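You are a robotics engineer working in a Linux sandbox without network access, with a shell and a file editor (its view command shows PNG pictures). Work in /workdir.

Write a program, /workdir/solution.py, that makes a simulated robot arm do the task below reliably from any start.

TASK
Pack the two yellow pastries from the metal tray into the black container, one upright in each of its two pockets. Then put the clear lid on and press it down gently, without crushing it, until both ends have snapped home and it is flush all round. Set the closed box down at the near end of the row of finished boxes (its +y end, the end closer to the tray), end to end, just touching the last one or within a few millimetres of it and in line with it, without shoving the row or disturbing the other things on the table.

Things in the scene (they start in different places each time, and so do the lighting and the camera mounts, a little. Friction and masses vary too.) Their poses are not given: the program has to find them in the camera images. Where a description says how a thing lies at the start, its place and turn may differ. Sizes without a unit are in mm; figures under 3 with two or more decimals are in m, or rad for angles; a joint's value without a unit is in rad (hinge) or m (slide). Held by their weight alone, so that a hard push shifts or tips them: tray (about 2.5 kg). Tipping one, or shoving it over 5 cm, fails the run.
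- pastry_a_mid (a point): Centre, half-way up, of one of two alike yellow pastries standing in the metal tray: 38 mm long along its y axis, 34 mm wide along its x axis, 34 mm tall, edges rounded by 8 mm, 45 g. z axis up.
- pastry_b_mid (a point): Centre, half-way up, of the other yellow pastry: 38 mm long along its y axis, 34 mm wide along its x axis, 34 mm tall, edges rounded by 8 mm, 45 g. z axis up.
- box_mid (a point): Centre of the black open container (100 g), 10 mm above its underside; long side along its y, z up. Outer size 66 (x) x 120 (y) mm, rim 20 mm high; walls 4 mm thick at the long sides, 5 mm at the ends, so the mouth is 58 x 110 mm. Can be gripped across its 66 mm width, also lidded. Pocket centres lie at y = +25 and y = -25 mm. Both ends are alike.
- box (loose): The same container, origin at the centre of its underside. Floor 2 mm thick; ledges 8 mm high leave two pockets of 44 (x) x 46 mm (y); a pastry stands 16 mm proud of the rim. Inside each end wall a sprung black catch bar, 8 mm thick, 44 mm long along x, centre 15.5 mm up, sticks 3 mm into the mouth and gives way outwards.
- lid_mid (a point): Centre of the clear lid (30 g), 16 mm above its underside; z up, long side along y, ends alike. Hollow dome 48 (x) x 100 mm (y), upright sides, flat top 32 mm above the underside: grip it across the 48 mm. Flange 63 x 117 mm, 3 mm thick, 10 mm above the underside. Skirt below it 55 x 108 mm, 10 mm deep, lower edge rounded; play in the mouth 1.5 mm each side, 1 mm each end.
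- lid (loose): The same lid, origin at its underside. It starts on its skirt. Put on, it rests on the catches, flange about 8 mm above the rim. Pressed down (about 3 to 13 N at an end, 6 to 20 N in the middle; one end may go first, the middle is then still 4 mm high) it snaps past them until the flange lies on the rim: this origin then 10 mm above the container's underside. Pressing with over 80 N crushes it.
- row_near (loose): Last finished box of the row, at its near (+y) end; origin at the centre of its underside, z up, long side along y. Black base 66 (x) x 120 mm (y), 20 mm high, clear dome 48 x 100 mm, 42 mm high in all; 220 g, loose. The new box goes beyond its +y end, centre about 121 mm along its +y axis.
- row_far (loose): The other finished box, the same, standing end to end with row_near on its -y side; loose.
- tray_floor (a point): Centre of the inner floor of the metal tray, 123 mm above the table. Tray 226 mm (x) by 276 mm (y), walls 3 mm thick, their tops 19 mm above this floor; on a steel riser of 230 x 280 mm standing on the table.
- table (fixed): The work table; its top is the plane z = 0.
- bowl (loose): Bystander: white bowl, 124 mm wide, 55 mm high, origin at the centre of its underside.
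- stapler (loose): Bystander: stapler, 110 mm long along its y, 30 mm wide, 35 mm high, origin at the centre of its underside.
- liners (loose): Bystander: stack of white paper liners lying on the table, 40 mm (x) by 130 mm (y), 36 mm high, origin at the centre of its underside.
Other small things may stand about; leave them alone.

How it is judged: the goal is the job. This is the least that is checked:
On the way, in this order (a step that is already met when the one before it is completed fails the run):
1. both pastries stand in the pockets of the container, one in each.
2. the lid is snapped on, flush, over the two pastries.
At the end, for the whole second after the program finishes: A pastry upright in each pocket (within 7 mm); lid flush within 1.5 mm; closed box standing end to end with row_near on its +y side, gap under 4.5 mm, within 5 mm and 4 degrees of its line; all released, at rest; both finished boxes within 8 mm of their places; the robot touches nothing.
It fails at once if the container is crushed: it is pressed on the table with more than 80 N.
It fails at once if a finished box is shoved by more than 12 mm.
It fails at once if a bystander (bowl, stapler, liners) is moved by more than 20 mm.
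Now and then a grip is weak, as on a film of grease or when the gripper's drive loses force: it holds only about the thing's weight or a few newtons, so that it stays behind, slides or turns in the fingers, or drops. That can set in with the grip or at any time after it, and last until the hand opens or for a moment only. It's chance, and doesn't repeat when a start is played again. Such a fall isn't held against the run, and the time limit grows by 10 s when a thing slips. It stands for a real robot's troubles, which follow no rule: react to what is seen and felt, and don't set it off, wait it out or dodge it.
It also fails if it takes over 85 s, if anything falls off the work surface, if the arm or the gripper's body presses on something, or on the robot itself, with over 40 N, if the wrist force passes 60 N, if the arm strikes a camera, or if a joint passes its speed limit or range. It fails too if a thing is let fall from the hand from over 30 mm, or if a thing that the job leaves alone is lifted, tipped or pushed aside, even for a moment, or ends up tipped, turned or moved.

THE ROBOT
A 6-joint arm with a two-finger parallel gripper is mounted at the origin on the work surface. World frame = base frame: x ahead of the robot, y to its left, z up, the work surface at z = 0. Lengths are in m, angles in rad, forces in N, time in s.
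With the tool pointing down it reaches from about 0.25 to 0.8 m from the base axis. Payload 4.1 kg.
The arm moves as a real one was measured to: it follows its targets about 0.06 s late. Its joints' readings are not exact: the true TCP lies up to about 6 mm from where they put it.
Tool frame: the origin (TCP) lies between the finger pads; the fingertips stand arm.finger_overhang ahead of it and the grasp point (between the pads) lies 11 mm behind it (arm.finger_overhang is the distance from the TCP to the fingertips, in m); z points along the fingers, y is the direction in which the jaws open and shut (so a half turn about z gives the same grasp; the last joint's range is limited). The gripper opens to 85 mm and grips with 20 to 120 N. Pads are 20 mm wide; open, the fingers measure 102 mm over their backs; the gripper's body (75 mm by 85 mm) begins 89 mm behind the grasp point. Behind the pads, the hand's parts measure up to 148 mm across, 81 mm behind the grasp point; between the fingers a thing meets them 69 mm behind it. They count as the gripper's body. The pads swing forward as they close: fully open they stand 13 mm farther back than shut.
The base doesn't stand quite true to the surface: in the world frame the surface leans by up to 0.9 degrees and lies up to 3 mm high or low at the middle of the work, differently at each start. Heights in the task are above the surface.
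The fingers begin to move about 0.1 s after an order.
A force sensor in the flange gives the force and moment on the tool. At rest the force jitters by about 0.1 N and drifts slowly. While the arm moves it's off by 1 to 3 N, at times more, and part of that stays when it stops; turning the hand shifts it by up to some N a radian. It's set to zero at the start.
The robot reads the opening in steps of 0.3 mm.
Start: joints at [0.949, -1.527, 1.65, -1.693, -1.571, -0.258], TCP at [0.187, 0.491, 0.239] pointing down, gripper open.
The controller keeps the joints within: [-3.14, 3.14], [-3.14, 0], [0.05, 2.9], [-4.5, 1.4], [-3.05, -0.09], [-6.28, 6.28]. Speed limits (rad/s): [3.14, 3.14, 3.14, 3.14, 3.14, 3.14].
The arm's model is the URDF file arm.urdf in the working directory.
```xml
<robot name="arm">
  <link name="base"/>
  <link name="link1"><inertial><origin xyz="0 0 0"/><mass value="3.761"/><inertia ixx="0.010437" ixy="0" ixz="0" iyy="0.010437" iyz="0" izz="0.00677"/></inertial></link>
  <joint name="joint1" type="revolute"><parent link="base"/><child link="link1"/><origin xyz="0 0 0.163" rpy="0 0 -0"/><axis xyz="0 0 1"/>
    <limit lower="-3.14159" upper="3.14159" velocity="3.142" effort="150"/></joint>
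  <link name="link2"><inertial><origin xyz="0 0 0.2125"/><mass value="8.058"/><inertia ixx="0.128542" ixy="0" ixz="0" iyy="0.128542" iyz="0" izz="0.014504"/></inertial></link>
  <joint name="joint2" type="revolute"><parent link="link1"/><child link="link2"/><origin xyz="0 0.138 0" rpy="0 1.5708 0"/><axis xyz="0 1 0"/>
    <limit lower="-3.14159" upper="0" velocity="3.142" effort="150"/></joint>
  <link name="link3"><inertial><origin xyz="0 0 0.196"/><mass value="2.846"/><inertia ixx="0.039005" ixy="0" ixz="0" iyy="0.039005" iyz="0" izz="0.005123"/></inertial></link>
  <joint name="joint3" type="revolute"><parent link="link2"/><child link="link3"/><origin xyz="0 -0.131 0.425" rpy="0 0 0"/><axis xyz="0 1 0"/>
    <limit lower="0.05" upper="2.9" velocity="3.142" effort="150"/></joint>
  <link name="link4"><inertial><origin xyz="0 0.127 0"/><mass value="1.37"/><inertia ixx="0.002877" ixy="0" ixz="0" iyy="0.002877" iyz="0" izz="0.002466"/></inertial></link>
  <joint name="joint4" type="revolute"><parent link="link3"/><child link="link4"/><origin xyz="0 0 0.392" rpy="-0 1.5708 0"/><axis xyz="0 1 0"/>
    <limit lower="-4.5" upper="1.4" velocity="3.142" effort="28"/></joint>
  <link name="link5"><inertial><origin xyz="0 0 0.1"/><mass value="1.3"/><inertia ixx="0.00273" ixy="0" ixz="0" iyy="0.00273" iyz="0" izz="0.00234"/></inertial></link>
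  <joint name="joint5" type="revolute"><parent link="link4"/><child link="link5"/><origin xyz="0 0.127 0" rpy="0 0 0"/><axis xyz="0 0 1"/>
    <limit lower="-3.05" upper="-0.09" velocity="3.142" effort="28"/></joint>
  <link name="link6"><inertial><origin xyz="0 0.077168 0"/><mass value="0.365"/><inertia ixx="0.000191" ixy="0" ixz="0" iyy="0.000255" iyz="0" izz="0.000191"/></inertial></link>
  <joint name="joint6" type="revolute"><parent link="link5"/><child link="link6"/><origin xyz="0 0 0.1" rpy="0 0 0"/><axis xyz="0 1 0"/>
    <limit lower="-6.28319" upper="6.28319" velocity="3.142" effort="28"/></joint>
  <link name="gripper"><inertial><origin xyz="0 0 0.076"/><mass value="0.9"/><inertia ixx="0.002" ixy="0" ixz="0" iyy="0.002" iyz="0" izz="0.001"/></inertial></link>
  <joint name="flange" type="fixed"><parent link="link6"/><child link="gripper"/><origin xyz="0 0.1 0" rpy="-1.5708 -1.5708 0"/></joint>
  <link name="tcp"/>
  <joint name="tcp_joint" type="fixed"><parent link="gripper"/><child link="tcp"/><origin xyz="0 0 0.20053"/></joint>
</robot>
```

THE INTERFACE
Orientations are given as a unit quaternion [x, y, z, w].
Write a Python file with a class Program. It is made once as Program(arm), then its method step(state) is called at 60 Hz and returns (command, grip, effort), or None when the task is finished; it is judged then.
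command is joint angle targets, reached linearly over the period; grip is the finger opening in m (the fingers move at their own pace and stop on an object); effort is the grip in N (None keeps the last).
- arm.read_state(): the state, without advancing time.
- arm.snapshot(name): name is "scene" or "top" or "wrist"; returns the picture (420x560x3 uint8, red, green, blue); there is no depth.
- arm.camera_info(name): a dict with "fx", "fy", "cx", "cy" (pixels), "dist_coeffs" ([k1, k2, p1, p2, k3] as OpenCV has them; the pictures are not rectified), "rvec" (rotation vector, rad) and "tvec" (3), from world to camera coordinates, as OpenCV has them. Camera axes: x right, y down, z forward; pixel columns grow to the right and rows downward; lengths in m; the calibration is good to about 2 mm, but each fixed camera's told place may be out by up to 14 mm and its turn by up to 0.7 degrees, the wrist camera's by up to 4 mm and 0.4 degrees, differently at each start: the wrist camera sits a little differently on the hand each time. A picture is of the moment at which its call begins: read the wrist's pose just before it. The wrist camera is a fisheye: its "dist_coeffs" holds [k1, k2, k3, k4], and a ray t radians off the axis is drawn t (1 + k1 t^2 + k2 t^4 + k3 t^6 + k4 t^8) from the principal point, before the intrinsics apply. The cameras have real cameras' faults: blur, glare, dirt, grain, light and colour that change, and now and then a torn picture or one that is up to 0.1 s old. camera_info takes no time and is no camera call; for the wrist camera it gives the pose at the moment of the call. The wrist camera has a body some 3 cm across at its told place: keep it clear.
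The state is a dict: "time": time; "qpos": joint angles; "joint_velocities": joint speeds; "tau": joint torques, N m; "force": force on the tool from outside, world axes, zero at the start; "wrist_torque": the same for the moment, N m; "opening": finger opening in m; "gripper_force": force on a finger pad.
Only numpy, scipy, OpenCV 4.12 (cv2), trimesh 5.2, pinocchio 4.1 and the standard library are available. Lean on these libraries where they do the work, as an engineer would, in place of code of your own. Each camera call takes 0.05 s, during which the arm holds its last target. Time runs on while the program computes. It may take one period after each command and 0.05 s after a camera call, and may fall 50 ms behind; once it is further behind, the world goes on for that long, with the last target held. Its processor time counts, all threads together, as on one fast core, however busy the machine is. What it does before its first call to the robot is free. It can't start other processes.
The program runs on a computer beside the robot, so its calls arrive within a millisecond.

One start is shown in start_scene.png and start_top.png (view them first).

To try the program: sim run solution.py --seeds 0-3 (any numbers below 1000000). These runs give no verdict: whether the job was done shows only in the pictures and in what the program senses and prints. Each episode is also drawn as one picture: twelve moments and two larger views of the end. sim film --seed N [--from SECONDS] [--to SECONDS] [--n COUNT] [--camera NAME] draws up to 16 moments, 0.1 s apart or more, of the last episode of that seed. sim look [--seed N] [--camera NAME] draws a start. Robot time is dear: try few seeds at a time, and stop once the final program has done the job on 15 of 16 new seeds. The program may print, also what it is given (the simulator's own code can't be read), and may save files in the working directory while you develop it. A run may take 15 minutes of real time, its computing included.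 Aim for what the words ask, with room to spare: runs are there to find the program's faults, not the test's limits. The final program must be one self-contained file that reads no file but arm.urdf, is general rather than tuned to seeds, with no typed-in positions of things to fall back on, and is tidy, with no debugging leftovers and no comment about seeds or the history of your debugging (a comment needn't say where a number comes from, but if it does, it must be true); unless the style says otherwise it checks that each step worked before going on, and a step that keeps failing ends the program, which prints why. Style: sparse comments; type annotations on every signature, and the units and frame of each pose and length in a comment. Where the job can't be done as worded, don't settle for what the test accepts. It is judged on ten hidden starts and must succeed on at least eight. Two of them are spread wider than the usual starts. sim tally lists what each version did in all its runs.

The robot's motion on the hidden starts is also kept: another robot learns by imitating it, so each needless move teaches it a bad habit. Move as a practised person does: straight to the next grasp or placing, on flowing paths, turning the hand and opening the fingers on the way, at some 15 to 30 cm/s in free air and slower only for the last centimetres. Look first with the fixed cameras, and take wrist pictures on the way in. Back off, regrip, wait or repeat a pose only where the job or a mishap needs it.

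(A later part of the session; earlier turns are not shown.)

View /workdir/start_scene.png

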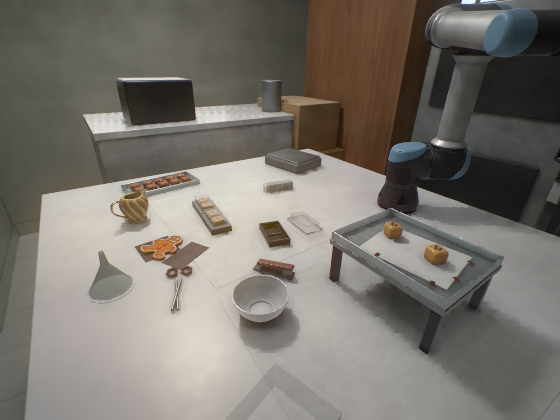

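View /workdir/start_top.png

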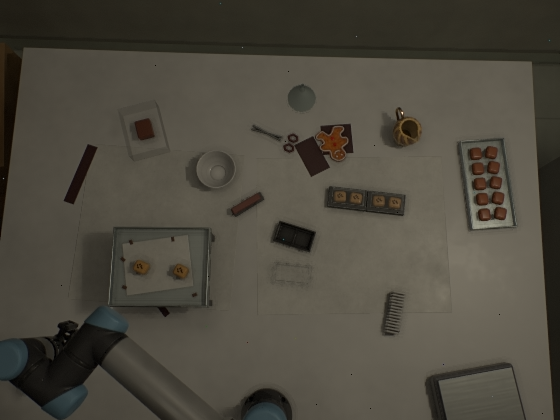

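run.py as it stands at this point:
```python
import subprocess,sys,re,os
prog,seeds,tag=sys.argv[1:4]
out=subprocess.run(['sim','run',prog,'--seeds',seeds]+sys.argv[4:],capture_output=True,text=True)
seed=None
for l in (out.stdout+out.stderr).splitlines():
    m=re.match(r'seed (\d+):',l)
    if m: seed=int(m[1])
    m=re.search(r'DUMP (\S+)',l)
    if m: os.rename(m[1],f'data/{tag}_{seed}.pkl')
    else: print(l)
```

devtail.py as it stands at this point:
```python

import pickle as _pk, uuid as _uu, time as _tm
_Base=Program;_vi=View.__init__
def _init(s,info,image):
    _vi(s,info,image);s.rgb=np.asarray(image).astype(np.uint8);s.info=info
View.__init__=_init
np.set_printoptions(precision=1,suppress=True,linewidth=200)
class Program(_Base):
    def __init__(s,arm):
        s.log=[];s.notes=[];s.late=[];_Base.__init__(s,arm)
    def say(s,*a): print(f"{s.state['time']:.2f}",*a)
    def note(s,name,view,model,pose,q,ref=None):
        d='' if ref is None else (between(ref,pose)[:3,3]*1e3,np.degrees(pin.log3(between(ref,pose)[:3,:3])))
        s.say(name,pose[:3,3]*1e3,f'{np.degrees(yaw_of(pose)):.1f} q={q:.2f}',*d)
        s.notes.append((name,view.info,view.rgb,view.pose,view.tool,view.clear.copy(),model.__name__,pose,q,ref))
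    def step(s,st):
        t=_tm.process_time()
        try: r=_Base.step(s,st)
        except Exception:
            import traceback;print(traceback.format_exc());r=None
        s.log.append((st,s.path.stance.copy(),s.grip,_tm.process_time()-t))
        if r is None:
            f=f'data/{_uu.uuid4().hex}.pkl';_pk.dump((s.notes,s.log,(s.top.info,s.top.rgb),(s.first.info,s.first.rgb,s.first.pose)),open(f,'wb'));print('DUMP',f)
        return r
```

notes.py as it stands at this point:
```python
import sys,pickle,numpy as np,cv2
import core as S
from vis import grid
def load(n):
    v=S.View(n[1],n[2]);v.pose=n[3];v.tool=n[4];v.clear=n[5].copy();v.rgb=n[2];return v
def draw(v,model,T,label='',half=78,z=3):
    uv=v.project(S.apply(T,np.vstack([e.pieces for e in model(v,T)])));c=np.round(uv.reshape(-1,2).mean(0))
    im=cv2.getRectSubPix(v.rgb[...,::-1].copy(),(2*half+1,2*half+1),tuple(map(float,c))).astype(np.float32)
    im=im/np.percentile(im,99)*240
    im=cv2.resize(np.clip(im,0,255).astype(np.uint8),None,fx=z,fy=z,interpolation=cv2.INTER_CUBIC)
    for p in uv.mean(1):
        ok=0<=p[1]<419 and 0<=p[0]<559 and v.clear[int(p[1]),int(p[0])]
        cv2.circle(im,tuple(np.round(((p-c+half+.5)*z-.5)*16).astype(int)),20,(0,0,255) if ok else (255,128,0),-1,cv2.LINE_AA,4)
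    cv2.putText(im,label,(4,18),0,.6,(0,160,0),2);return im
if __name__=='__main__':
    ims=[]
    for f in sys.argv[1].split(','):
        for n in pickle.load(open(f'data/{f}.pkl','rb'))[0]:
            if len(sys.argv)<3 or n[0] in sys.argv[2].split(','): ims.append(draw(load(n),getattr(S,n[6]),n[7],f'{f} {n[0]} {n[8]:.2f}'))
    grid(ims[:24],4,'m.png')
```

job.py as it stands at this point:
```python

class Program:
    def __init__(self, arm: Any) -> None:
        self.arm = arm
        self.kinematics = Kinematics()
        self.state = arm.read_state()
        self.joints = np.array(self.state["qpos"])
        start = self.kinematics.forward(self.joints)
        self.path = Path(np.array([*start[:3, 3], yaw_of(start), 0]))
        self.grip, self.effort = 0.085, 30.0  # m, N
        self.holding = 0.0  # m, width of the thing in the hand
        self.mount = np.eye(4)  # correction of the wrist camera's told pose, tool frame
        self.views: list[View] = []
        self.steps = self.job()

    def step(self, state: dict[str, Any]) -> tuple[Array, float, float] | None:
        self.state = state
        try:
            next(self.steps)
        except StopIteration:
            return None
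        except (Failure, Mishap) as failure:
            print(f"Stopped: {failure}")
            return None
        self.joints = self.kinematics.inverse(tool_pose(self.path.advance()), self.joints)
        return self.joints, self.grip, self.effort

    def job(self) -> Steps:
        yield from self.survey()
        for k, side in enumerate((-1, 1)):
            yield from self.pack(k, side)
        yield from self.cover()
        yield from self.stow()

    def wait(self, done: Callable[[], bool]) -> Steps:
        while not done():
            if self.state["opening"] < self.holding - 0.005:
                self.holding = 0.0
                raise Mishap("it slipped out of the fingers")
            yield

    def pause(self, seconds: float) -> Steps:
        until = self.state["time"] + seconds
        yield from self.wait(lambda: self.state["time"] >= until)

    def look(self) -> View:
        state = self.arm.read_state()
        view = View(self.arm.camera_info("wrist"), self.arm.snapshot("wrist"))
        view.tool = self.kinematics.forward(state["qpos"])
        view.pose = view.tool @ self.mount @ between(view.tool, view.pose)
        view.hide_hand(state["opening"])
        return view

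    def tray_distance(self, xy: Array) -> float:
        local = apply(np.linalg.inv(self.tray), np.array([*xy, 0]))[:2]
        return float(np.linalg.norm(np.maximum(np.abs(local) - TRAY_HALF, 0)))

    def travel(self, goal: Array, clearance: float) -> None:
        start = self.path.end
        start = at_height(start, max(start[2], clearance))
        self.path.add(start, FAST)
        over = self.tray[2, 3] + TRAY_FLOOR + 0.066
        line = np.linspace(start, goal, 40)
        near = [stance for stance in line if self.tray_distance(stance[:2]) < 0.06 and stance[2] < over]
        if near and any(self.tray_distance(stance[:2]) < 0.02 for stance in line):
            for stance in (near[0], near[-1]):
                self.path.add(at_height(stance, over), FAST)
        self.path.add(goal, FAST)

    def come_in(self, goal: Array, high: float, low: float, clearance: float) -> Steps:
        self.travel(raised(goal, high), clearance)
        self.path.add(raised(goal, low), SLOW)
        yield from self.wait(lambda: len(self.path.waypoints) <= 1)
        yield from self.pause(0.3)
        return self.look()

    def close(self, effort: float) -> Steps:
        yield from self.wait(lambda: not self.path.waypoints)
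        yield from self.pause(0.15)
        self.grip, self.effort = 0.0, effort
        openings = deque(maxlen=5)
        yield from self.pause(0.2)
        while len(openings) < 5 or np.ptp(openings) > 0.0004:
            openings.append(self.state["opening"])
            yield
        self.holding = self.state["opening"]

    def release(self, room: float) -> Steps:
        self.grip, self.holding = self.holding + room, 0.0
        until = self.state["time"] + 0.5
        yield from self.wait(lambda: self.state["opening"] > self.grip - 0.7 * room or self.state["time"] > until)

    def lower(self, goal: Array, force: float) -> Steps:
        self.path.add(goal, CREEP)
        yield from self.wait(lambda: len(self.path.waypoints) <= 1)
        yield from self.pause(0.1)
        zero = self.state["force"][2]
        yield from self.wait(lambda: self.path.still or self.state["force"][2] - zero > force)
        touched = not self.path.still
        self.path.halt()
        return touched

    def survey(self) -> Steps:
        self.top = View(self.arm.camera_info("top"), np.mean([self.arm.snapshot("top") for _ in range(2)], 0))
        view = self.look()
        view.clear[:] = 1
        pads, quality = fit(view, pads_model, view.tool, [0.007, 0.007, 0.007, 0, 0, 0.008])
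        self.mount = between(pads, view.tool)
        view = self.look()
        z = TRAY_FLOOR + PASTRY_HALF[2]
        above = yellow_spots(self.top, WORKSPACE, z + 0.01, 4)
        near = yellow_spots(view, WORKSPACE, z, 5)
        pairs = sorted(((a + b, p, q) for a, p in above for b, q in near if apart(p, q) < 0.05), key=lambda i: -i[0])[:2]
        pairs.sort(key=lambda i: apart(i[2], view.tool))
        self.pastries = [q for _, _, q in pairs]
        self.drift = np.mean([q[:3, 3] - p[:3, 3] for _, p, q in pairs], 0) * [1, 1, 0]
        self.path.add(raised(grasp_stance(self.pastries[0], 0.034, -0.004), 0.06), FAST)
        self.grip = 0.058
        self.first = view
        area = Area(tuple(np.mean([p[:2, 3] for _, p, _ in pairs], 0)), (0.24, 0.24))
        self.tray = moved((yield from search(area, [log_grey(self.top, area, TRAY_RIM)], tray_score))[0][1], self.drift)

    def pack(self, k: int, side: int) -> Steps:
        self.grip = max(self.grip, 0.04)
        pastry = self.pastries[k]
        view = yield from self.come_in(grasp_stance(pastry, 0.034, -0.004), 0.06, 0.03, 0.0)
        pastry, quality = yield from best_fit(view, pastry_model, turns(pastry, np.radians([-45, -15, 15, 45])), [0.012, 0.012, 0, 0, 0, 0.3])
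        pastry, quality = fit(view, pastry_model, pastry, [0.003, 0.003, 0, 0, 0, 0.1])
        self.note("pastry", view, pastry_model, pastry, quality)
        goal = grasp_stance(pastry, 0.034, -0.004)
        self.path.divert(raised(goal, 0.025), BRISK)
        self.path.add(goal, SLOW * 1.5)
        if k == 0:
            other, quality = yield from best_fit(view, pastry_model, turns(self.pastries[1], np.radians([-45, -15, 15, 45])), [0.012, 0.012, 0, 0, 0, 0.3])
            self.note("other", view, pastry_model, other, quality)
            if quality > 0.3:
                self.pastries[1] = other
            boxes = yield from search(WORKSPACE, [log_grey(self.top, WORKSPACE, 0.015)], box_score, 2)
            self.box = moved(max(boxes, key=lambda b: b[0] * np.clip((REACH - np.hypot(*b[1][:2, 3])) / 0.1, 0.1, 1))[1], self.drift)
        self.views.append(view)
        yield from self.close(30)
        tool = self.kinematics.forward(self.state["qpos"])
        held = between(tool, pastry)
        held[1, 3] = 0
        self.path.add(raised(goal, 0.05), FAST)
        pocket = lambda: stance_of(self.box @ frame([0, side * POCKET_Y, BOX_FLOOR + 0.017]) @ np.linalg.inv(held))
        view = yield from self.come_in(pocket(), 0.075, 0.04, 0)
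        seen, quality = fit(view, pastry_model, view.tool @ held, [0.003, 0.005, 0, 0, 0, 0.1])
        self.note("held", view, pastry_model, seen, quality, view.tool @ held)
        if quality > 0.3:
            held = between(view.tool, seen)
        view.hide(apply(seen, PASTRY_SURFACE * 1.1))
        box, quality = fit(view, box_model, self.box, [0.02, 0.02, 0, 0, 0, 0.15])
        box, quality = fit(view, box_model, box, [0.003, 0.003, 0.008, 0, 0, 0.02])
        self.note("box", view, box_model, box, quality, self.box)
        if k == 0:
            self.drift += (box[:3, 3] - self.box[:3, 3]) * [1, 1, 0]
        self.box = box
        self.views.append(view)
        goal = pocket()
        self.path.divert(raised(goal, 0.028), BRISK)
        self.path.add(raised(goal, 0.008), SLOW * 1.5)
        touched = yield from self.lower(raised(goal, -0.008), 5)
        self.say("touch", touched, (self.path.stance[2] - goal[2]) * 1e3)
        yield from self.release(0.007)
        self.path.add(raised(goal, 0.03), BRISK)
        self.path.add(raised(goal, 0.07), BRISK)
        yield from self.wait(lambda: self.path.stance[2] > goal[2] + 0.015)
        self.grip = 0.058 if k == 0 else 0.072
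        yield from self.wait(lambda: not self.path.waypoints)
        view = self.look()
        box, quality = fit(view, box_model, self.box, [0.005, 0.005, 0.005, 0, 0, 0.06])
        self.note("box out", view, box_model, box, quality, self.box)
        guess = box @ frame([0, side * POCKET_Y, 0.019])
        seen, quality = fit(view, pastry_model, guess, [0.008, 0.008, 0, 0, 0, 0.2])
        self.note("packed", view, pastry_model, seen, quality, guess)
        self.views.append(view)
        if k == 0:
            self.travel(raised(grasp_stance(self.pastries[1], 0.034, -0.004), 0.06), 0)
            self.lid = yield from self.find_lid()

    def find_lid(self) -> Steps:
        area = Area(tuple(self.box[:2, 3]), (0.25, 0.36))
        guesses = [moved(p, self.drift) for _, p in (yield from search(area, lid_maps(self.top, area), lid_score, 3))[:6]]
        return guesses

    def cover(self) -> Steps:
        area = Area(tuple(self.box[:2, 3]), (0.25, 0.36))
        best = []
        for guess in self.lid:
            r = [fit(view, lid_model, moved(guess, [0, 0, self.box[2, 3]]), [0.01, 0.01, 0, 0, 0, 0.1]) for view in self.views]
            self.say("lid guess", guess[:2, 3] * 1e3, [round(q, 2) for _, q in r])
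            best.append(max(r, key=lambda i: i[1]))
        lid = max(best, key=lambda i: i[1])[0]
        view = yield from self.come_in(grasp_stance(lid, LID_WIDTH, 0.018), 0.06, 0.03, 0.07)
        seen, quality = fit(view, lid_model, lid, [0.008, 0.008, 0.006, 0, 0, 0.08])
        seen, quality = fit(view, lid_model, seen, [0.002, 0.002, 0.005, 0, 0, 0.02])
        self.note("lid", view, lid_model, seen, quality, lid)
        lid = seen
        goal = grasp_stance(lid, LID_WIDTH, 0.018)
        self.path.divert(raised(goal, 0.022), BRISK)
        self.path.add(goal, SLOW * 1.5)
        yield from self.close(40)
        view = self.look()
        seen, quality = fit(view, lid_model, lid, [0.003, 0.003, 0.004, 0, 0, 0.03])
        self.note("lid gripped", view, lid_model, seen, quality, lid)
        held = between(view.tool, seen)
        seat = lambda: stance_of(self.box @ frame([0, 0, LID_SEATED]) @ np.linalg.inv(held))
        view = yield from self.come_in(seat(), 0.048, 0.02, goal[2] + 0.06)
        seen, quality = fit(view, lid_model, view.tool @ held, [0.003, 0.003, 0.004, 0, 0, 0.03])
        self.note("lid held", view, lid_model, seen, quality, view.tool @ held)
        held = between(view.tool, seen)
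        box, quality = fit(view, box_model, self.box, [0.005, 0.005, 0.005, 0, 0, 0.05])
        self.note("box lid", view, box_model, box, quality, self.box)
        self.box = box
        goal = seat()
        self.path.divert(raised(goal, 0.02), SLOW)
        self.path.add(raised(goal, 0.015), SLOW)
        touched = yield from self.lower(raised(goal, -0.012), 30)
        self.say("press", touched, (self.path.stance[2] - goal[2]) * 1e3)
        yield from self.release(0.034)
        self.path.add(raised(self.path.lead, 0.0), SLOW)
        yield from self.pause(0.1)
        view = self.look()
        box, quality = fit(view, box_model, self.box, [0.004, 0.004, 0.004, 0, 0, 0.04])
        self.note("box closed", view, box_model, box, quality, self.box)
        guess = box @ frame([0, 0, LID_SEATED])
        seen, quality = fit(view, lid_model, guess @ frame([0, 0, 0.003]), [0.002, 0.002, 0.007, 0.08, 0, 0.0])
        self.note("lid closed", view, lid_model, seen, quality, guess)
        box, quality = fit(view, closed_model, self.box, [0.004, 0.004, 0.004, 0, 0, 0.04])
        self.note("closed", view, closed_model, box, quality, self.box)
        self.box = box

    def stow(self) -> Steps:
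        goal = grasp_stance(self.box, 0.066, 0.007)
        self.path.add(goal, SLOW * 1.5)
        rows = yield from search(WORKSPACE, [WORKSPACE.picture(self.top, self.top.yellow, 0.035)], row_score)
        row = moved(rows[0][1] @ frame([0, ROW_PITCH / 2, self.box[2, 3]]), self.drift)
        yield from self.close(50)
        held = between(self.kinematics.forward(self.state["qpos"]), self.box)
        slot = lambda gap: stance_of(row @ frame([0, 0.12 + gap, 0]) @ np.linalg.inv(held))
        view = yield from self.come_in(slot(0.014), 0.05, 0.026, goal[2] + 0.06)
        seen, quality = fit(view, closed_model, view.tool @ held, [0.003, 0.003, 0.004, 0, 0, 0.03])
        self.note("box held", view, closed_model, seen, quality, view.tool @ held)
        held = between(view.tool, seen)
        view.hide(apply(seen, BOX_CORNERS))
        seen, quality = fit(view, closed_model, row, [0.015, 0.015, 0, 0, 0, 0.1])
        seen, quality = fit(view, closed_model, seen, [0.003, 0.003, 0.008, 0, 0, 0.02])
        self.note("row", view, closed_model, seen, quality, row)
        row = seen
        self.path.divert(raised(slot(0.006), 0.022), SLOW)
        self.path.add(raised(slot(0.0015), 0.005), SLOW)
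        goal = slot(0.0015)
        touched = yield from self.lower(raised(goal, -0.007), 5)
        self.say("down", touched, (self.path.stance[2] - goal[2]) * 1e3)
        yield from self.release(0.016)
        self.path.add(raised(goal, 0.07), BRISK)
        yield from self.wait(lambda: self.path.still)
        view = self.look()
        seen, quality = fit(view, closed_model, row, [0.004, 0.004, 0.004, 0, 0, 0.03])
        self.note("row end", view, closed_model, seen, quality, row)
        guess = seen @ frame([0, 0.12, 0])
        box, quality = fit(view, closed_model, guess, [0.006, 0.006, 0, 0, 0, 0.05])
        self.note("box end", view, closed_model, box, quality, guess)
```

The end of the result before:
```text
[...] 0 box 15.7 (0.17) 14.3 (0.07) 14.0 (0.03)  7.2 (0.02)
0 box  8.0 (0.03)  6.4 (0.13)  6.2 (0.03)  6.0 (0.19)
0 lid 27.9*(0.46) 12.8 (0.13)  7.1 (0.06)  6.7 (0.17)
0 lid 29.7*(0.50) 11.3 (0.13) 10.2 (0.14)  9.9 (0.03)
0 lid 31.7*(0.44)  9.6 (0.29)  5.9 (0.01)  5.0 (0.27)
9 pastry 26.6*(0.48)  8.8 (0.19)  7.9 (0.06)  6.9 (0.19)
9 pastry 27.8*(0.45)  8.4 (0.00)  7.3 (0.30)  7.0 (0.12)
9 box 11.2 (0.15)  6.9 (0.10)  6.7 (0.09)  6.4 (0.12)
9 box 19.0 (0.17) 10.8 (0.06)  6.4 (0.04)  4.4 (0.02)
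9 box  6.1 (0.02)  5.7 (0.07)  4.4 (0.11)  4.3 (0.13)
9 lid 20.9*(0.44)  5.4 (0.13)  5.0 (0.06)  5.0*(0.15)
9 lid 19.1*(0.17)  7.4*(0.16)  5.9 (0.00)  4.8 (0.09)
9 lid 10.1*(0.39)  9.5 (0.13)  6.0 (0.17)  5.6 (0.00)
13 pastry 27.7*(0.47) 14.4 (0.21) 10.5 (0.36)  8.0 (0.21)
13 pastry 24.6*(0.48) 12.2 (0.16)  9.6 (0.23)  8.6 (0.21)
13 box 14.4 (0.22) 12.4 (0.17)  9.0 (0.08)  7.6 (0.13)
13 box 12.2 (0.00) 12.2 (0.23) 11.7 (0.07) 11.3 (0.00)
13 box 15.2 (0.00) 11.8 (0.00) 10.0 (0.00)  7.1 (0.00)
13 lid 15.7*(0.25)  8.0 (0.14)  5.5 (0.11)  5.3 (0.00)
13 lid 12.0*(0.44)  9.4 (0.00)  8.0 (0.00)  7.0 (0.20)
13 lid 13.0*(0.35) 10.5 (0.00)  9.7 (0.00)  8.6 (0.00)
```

```bash
cd /workdir; cat > devtail.py <<'E'

import pickle as _pk, uuid as _uu, time as _tm
_Base=Program;_vi=View.__init__
def _init(s,info,image):
    _vi(s,info,image);s.rgb=np.asarray(image).astype(np.uint8);s.info=info
View.__init__=_init
np.set_printoptions(precision=1,suppress=True,linewidth=200)
class Program(_Base):
    def __init__(s,arm):
        f=f'data/{_uu.uuid4().hex}.pkl';s.file=open(f,'wb',buffering=0);print('DUMP',f);_Base.__init__(s,arm)
    def put(s,*a): s.file.write(_pk.dumps(a))
    def say(s,*a): print(f"{s.state['time']:.2f}",*a)
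    def note(s,name,view,model,pose,q,ref=None):
        d='' if ref is None else (between(ref,pose)[:3,3]*1e3,np.degrees(pin.log3(between(ref,pose)[:3,:3])))
        s.say(name,pose[:3,3]*1e3,f'{np.degrees(yaw_of(pose)):.1f} q={q:.2f}',*d)
        s.put('note',(name,view.info,view.rgb,view.pose,view.tool,view.clear.copy(),model.__name__,pose,q,ref))
    def step(s,st):
        t=_tm.process_time()
        try: r=_Base.step(s,st)
        except Exception:
            import traceback;print(traceback.format_exc());r=None
        s.put('log',(st,s.path.stance.copy(),s.grip,_tm.process_time()-t))
        return r
E
python3 - <<'E'
s=open('notes.py').read()
s=s.replace("def load(n)","""def read(f,kind):
    out=[]
    with open(f'data/{f}.pkl','rb') as h:
        try:
            while 1:
                k,v=pickle.load(h)
                if k==kind: out.append(v)
        except (EOFError,pickle.UnpicklingError): return out
def load(n)""").replace("pickle.load(open(f'data/{f}.pkl','rb'))[0]","read(f,'note')")
open('notes.py','w').write(s)
s=open('job.py').read()
a=s.index('        if k == 0:\n            self.travel(');b=s.index('        view = yield from self.come_in(grasp_stance(lid')
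s=s[:a]+'''        if k == 0:
            self.travel(raised(grasp_stance(self.pastries[1], 0.034, -0.004), 0.06), 0)

    def spot_lid(self, view: View, shift: Array) -> Steps:
        area = Area(tuple(self.box[:2, 3]), (0.24, 0.36))
        found = yield from search(area, lid_maps(view, area), lid_score, 2)
        return [(value, moved(pose, shift)) for value, pose in found]

    def cover(self) -> Steps:
        sights = [(yield from self.spot_lid(v, self.drift * (v is self.top))) for v in [self.top, self.views[1], self.views[3]]]
        self.say([[(round(v*1e3), (p[:2,3]*1e3).astype(int).tolist()) for v,p in s[:3]] for s in sights])
        lid = moved(max([p for s in sights for _, p in s], key=lambda p: sum(max([v for v, o in s if apart(p, o) < 0.02], default=0) for s in sights)), [0, 0, self.box[2, 3]])
'''+s[b:]
s=s.replace('''        lid = seen
''','''        if quality < 0.3: raise Failure("no lid")
        lid = seen
''')
open('job.py','w').write(s)
E
cat core.py job.py devtail.py > dev.py; python3 run.py dev.py 1-2 d; python3 notes.py d_1
```

View /workdir/m.png

```text
seed 1: stopped at 0.00 s: the program stopped with an error, or used up its computing time (0.0 s)
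  peaks (forces smoothed over 0.04 s; joint_speed as a share of its limit): {'wrist_N': 0.0, 'joint_speed': 0.0}
  printed:
    Traceback (most recent call last):
      File "/workdir/dev.py", line 698
        sights = [(yield from self.spot_lid(v, self.drift * (v is self.top))) for v in [self.top, self.views[1], self.views[3]]]
                   ^^^^^^^^^^^^^^^^^^^^^^^^^^^^^^^^^^^^^^^^^^^^^^^^^^^^^^^^^
    SyntaxError: 'yield' inside list comprehension
seed 2: stopped at 0.00 s: the program stopped with an error, or used up its computing time (0.0 s)
  peaks (forces smoothed over 0.04 s; joint_speed as a share of its limit): {'wrist_N': 0.0, 'joint_speed': 0.0}
  printed:
    Traceback (most recent call last):
      File "/workdir/dev.py", line 698
        sights = [(yield from self.spot_lid(v, self.drift * (v is self.top))) for v in [self.top, self.views[1], self.views[3]]]
                   ^^^^^^^^^^^^^^^^^^^^^^^^^^^^^^^^^^^^^^^^^^^^^^^^^^^^^^^^^
    SyntaxError: 'yield' inside list comprehension
2 run
Traceback (most recent call last):
  File "/workdir/notes.py", line 26, in <module>
    for n in read(f,'note'):
             ~~~~^^^^^^^^^^
  File "/workdir/notes.py", line 6, in read
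    with open(f'data/{f}.pkl','rb') as h:
         ~~~~^^^^^^^^^^^^^^^^^^^^^^
FileNotFoundError: [Errno 2] No such file or directory: 'data/d_1.pkl'
```

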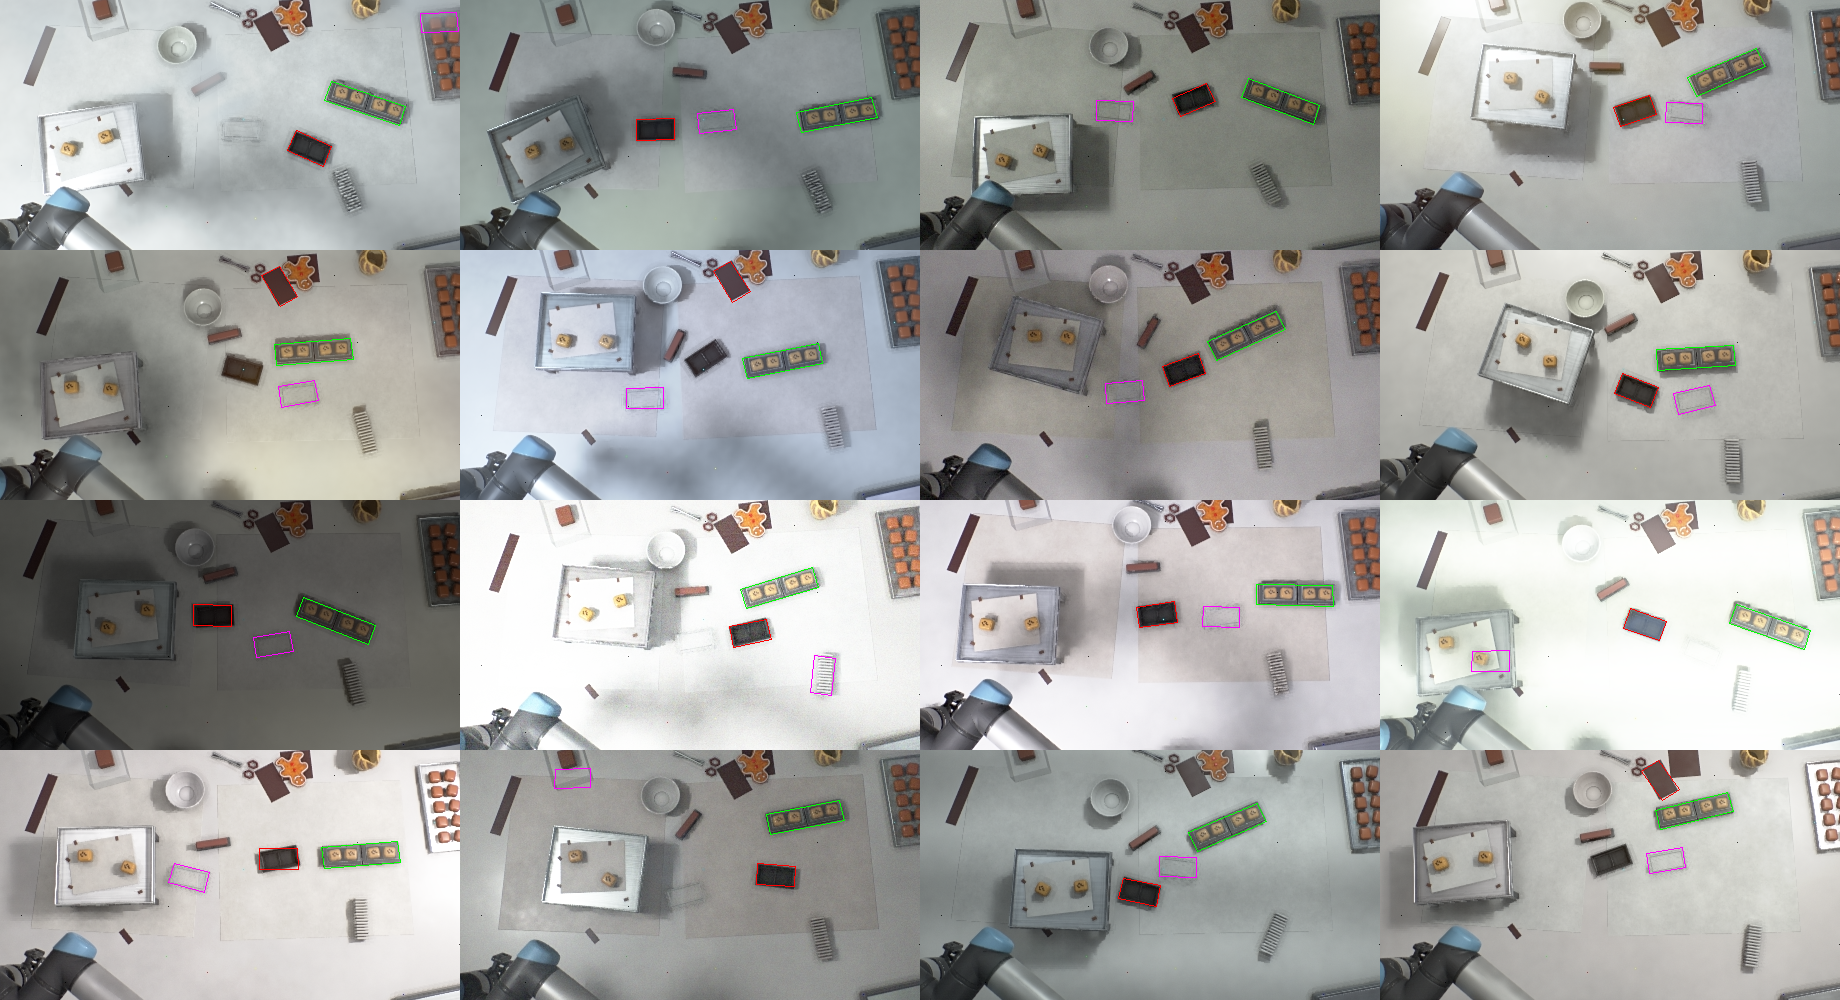

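```bash
cd /workdir; python3 - <<'E'
s=open('job.py').read()
s=s.replace('''        sights = [(yield from self.spot_lid(v, self.drift * (v is self.top))) for v in [self.top, self.views[1], self.views[3]]]
''','''        sights = []
        for v in [self.top, self.views[1], self.views[3]]:
            sights.append((yield from self.spot_lid(v, self.drift * (v is self.top))))
''')
open('job.py','w').write(s)
E
cat core.py job.py devtail.py > dev.py; python3 -c "import dev" && python3 run.py dev.py 1-2 d; python3 notes.py d_1
```

View /workdir/m.png

```text
seed 1: ran (26.08 s)
  peaks (forces smoothed over 0.04 s; joint_speed as a share of its limit): {'wrist_N': 30.77, 'joint_speed': 0.55}
  printed:
    2.10 pastry [410.5 468.6 140. ] 20.4 q=0.37
    2.17 other [431.5 372.3 140. ] 15.6 q=0.51
    5.17 held [477.6 113.2  88.7] 1.2 q=0.35 [-2.7  1.  -0. ] [-0.  -0.   1.2]
    5.17 box [482.2 132.3  -2.9] -0.3 q=0.47 [ 1.7 -4.7 -2.9] [ 0.  -0.  -0.3]
    6.23 touch True 1.9671367858392803
    6.95 box out [483.3 131.7  -2.7] -0.2 q=0.48 [ 1.1 -0.7  0.2] [0.  0.  0.1]
    6.95 packed [485.3 108.6  16.3] 2.3 q=0.47 [2.1 1.9 0. ] [0.  0.  2.5]
    8.52 pastry [432.  371.8 140. ] 17.5 q=0.30
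    10.88 held [479.7 157.9  86. ] -1.0 q=0.32 [-2.2  0.4 -0. ] [-0.  -0.  -0.8]
    10.88 box [482.9 131.3  -2.6] 0.1 q=0.60 [ 0.8 -1.   0.3] [0.  0.  0.4]
    11.95 touch True 1.4280501480223966
    12.67 box out [483.2 131.2  -2.5] -0.1 q=0.60 [ 0.3 -0.1  0. ] [ 0.  -0.  -0.2]
    12.67 packed [485.6 158.6  16.5] 0.8 q=0.48 [2.4 2.4 0. ] [0.  0.  0.9]
    14.52 [[(22, [507, -60]), (9, [588, 506]), (7, [493, 507])], [(21, [508, -60]), (8, [658, 527]), (7, [328, 508])], [(7, [540, 384]), (5, [770, -131]), (4, [636, -285])]]
    15.62 lid [507.6 -59.8  -2. ] 5.3 q=0.53 [0.5 0.4 0.5] [0.  0.  0.3]
    16.63 lid gripped [507.6 -59.9  -3.1] 5.6 q=0.53 [ 0.1 -0.1 -1. ] [0.  0.  0.3]
    17.92 lid held [483.1 131.6  48.3] -0.1 q=0.57 [ 0.2  0.3 -0.6] [-0.  -0.  -0.4]
    17.92 box lid [482.7 134.6  -7.3] -0.3 q=0.29 [-0.2  3.3 -4.7] [ 0.  -0.  -0.4]
    18.97 press True 6.1598970446369306
    19.25 box closed [482.7 133.2  -4.9] -0.5 q=0.45 [ 0.  -1.3  2.5] [ 0.  -0.  -0.2]
    19.25 lid closed [483.8 134.8  11.5] -0.5 q=0.54 [1.  1.6 6.4] [ 0.8 -0.  -0. ]
    19.25 closed [482.6 133.4  -5. ] -0.6 q=0.35 [-0.1 -1.1  2.3] [ 0.  -0.  -0.4]
    22.25 box held [ 486.6 -244.9   42.4] 10.6 q=0.32 [0.3 0.9 3.3] [0.  0.  0.7]
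    22.25 row [ 515.8 -387.7    1.8] 7.4 q=0.48 [  4.1 -10.6   6.8] [ 0.  -0.  -2.6]
    23.70 down True -4.063355150015741
    24.73 row end [ 516.2 -388.5    2.8] 7.5 q=0.55 [ 0.3 -0.8  1. ] [0.  0.  0.1]
    24.73 box end [ 501.3 -267.8    2.8] 7.2 q=0.35 [0.8 1.6 0. ] [ 0.  -0.  -0.3]
seed 2: ran (28.2 s)
  peaks (forces smoothed over 0.04 s; joint_speed as a share of its limit): {'wrist_N': 35.73, 'joint_speed': 0.54}
  printed:
    2.10 pastry [360.8 423.8 140. ] -10.7 q=0.30
    2.17 other [390.6 320.1 140. ] -21.7 q=0.38
    5.98 held [ 585.2 -141.3   88.4] 25.3 q=0.45 [ 0.4 -0.4  0. ] [ 0.  -0.   0.4]
    5.98 box [ 575.6 -117.7   -6. ] 18.5 q=0.46 [ 1.5  0.2 -6. ] [ 0.  -0.  -6.5]
    7.05 touch True 2.312469489168457
    7.77 box out [ 575.6 -118.5   -5.9] 18.8 q=0.46 [-0.3 -0.7  0.1] [0.  0.  0.3]
    7.77 packed [ 583.1 -140.5   13.1] 18.3 q=0.59 [0.1 1.7 0. ] [ 0.  -0.  -0.5]
    10.10 pastry [389.6 319.9 140. ] -21.7 q=0.25
    13.20 held [568.6 -92.4  81.6] 19.5 q=0.34 [1.7 1.3 0. ] [ 0.  -0.   1.1]
    13.20 box [ 575.8 -118.7   -5.9] 18.5 q=0.59 [-0.1 -1.   0.1] [0. 0. 0.]
    14.28 touch True 0.9926175268911257
    15.00 box out [ 575.8 -118.9   -5.4] 18.5 q=0.55 [-0.1 -0.1  0.4] [ 0. -0. -0.]
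    15.00 packed [566.7 -94.7  13.6] 16.5 q=0.55 [-1.   0.8  0. ] [ 0. -0. -2.]
    16.85 [[(22, [538, 131]), (9, [390, 264]), (9, [823, 154])], [(12, [299, -285]), (11, [863, 206]), (7, [840, -289])], [(21, [525, 124]), (9, [845, -415]), (9, [530, 178])]]
    17.98 lid [529.5 127.8  -5.2] -5.2 q=0.40 [-8.7 -4.1  0.7] [ 0.  -0.  -0.2]
    19.03 lid gripped [530.1 127.9  -5.3] -5.3 q=0.59 [ 0.5  0.2 -0.1] [ 0.  -0.  -0.1]
    20.50 lid held [ 575.7 -118.3   46.7] 18.3 q=0.55 [-0.   0.3 -0.2] [-0.   0.  -0.1]
    20.50 box lid [ 575.9 -117.6   -6.3] 18.1 q=0.37 [ 0.4  1.  -0.4] [ 0.  -0.  -0.4]
    22.10 press True -4.678398752242765
    22.40 box closed [ 576.4 -112.9  -10.7] 18.4 q=0.45 [ 2.   4.3 -4.4] [0.  0.  0.2]
    22.40 lid closed [ 576.2 -116.6    0.6] 18.4 q=0.50 [-1.4 -3.4  1.4] [ 1.8 -0.   0. ]
    22.40 closed [ 577.7 -117.1  -11.4] 18.4 q=0.46 [ 1.8 -0.  -5.2] [0.  0.  0.2]
    24.47 box held [ 641.6 -217.8   35.2] -20.1 q=0.36 [-0.1 -0.7  2.2] [ 0.  -0.  -0.3]
    24.47 row [ 597.  -346.1   -5.3] -19.1 q=0.37 [ 1.4 -2.5  6.1] [0.  0.  0.9]
    25.80 down True -5.453364221608297
    26.85 row end [ 596.4 -347.6   -2.7] -19.1 q=0.40 [-0.1 -1.6  2.6] [0. 0. 0.]
    26.85 box end [ 636.4 -233.3   -2.7] -19.0 q=0.38 [0.4 1.1 0. ] [0.  0.  0.1]
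seed 1 drawn, picture: /workdir/pics/film_26_1.png
seed 2 drawn, picture: /workdir/pics/film_26_2.png
2 run
```

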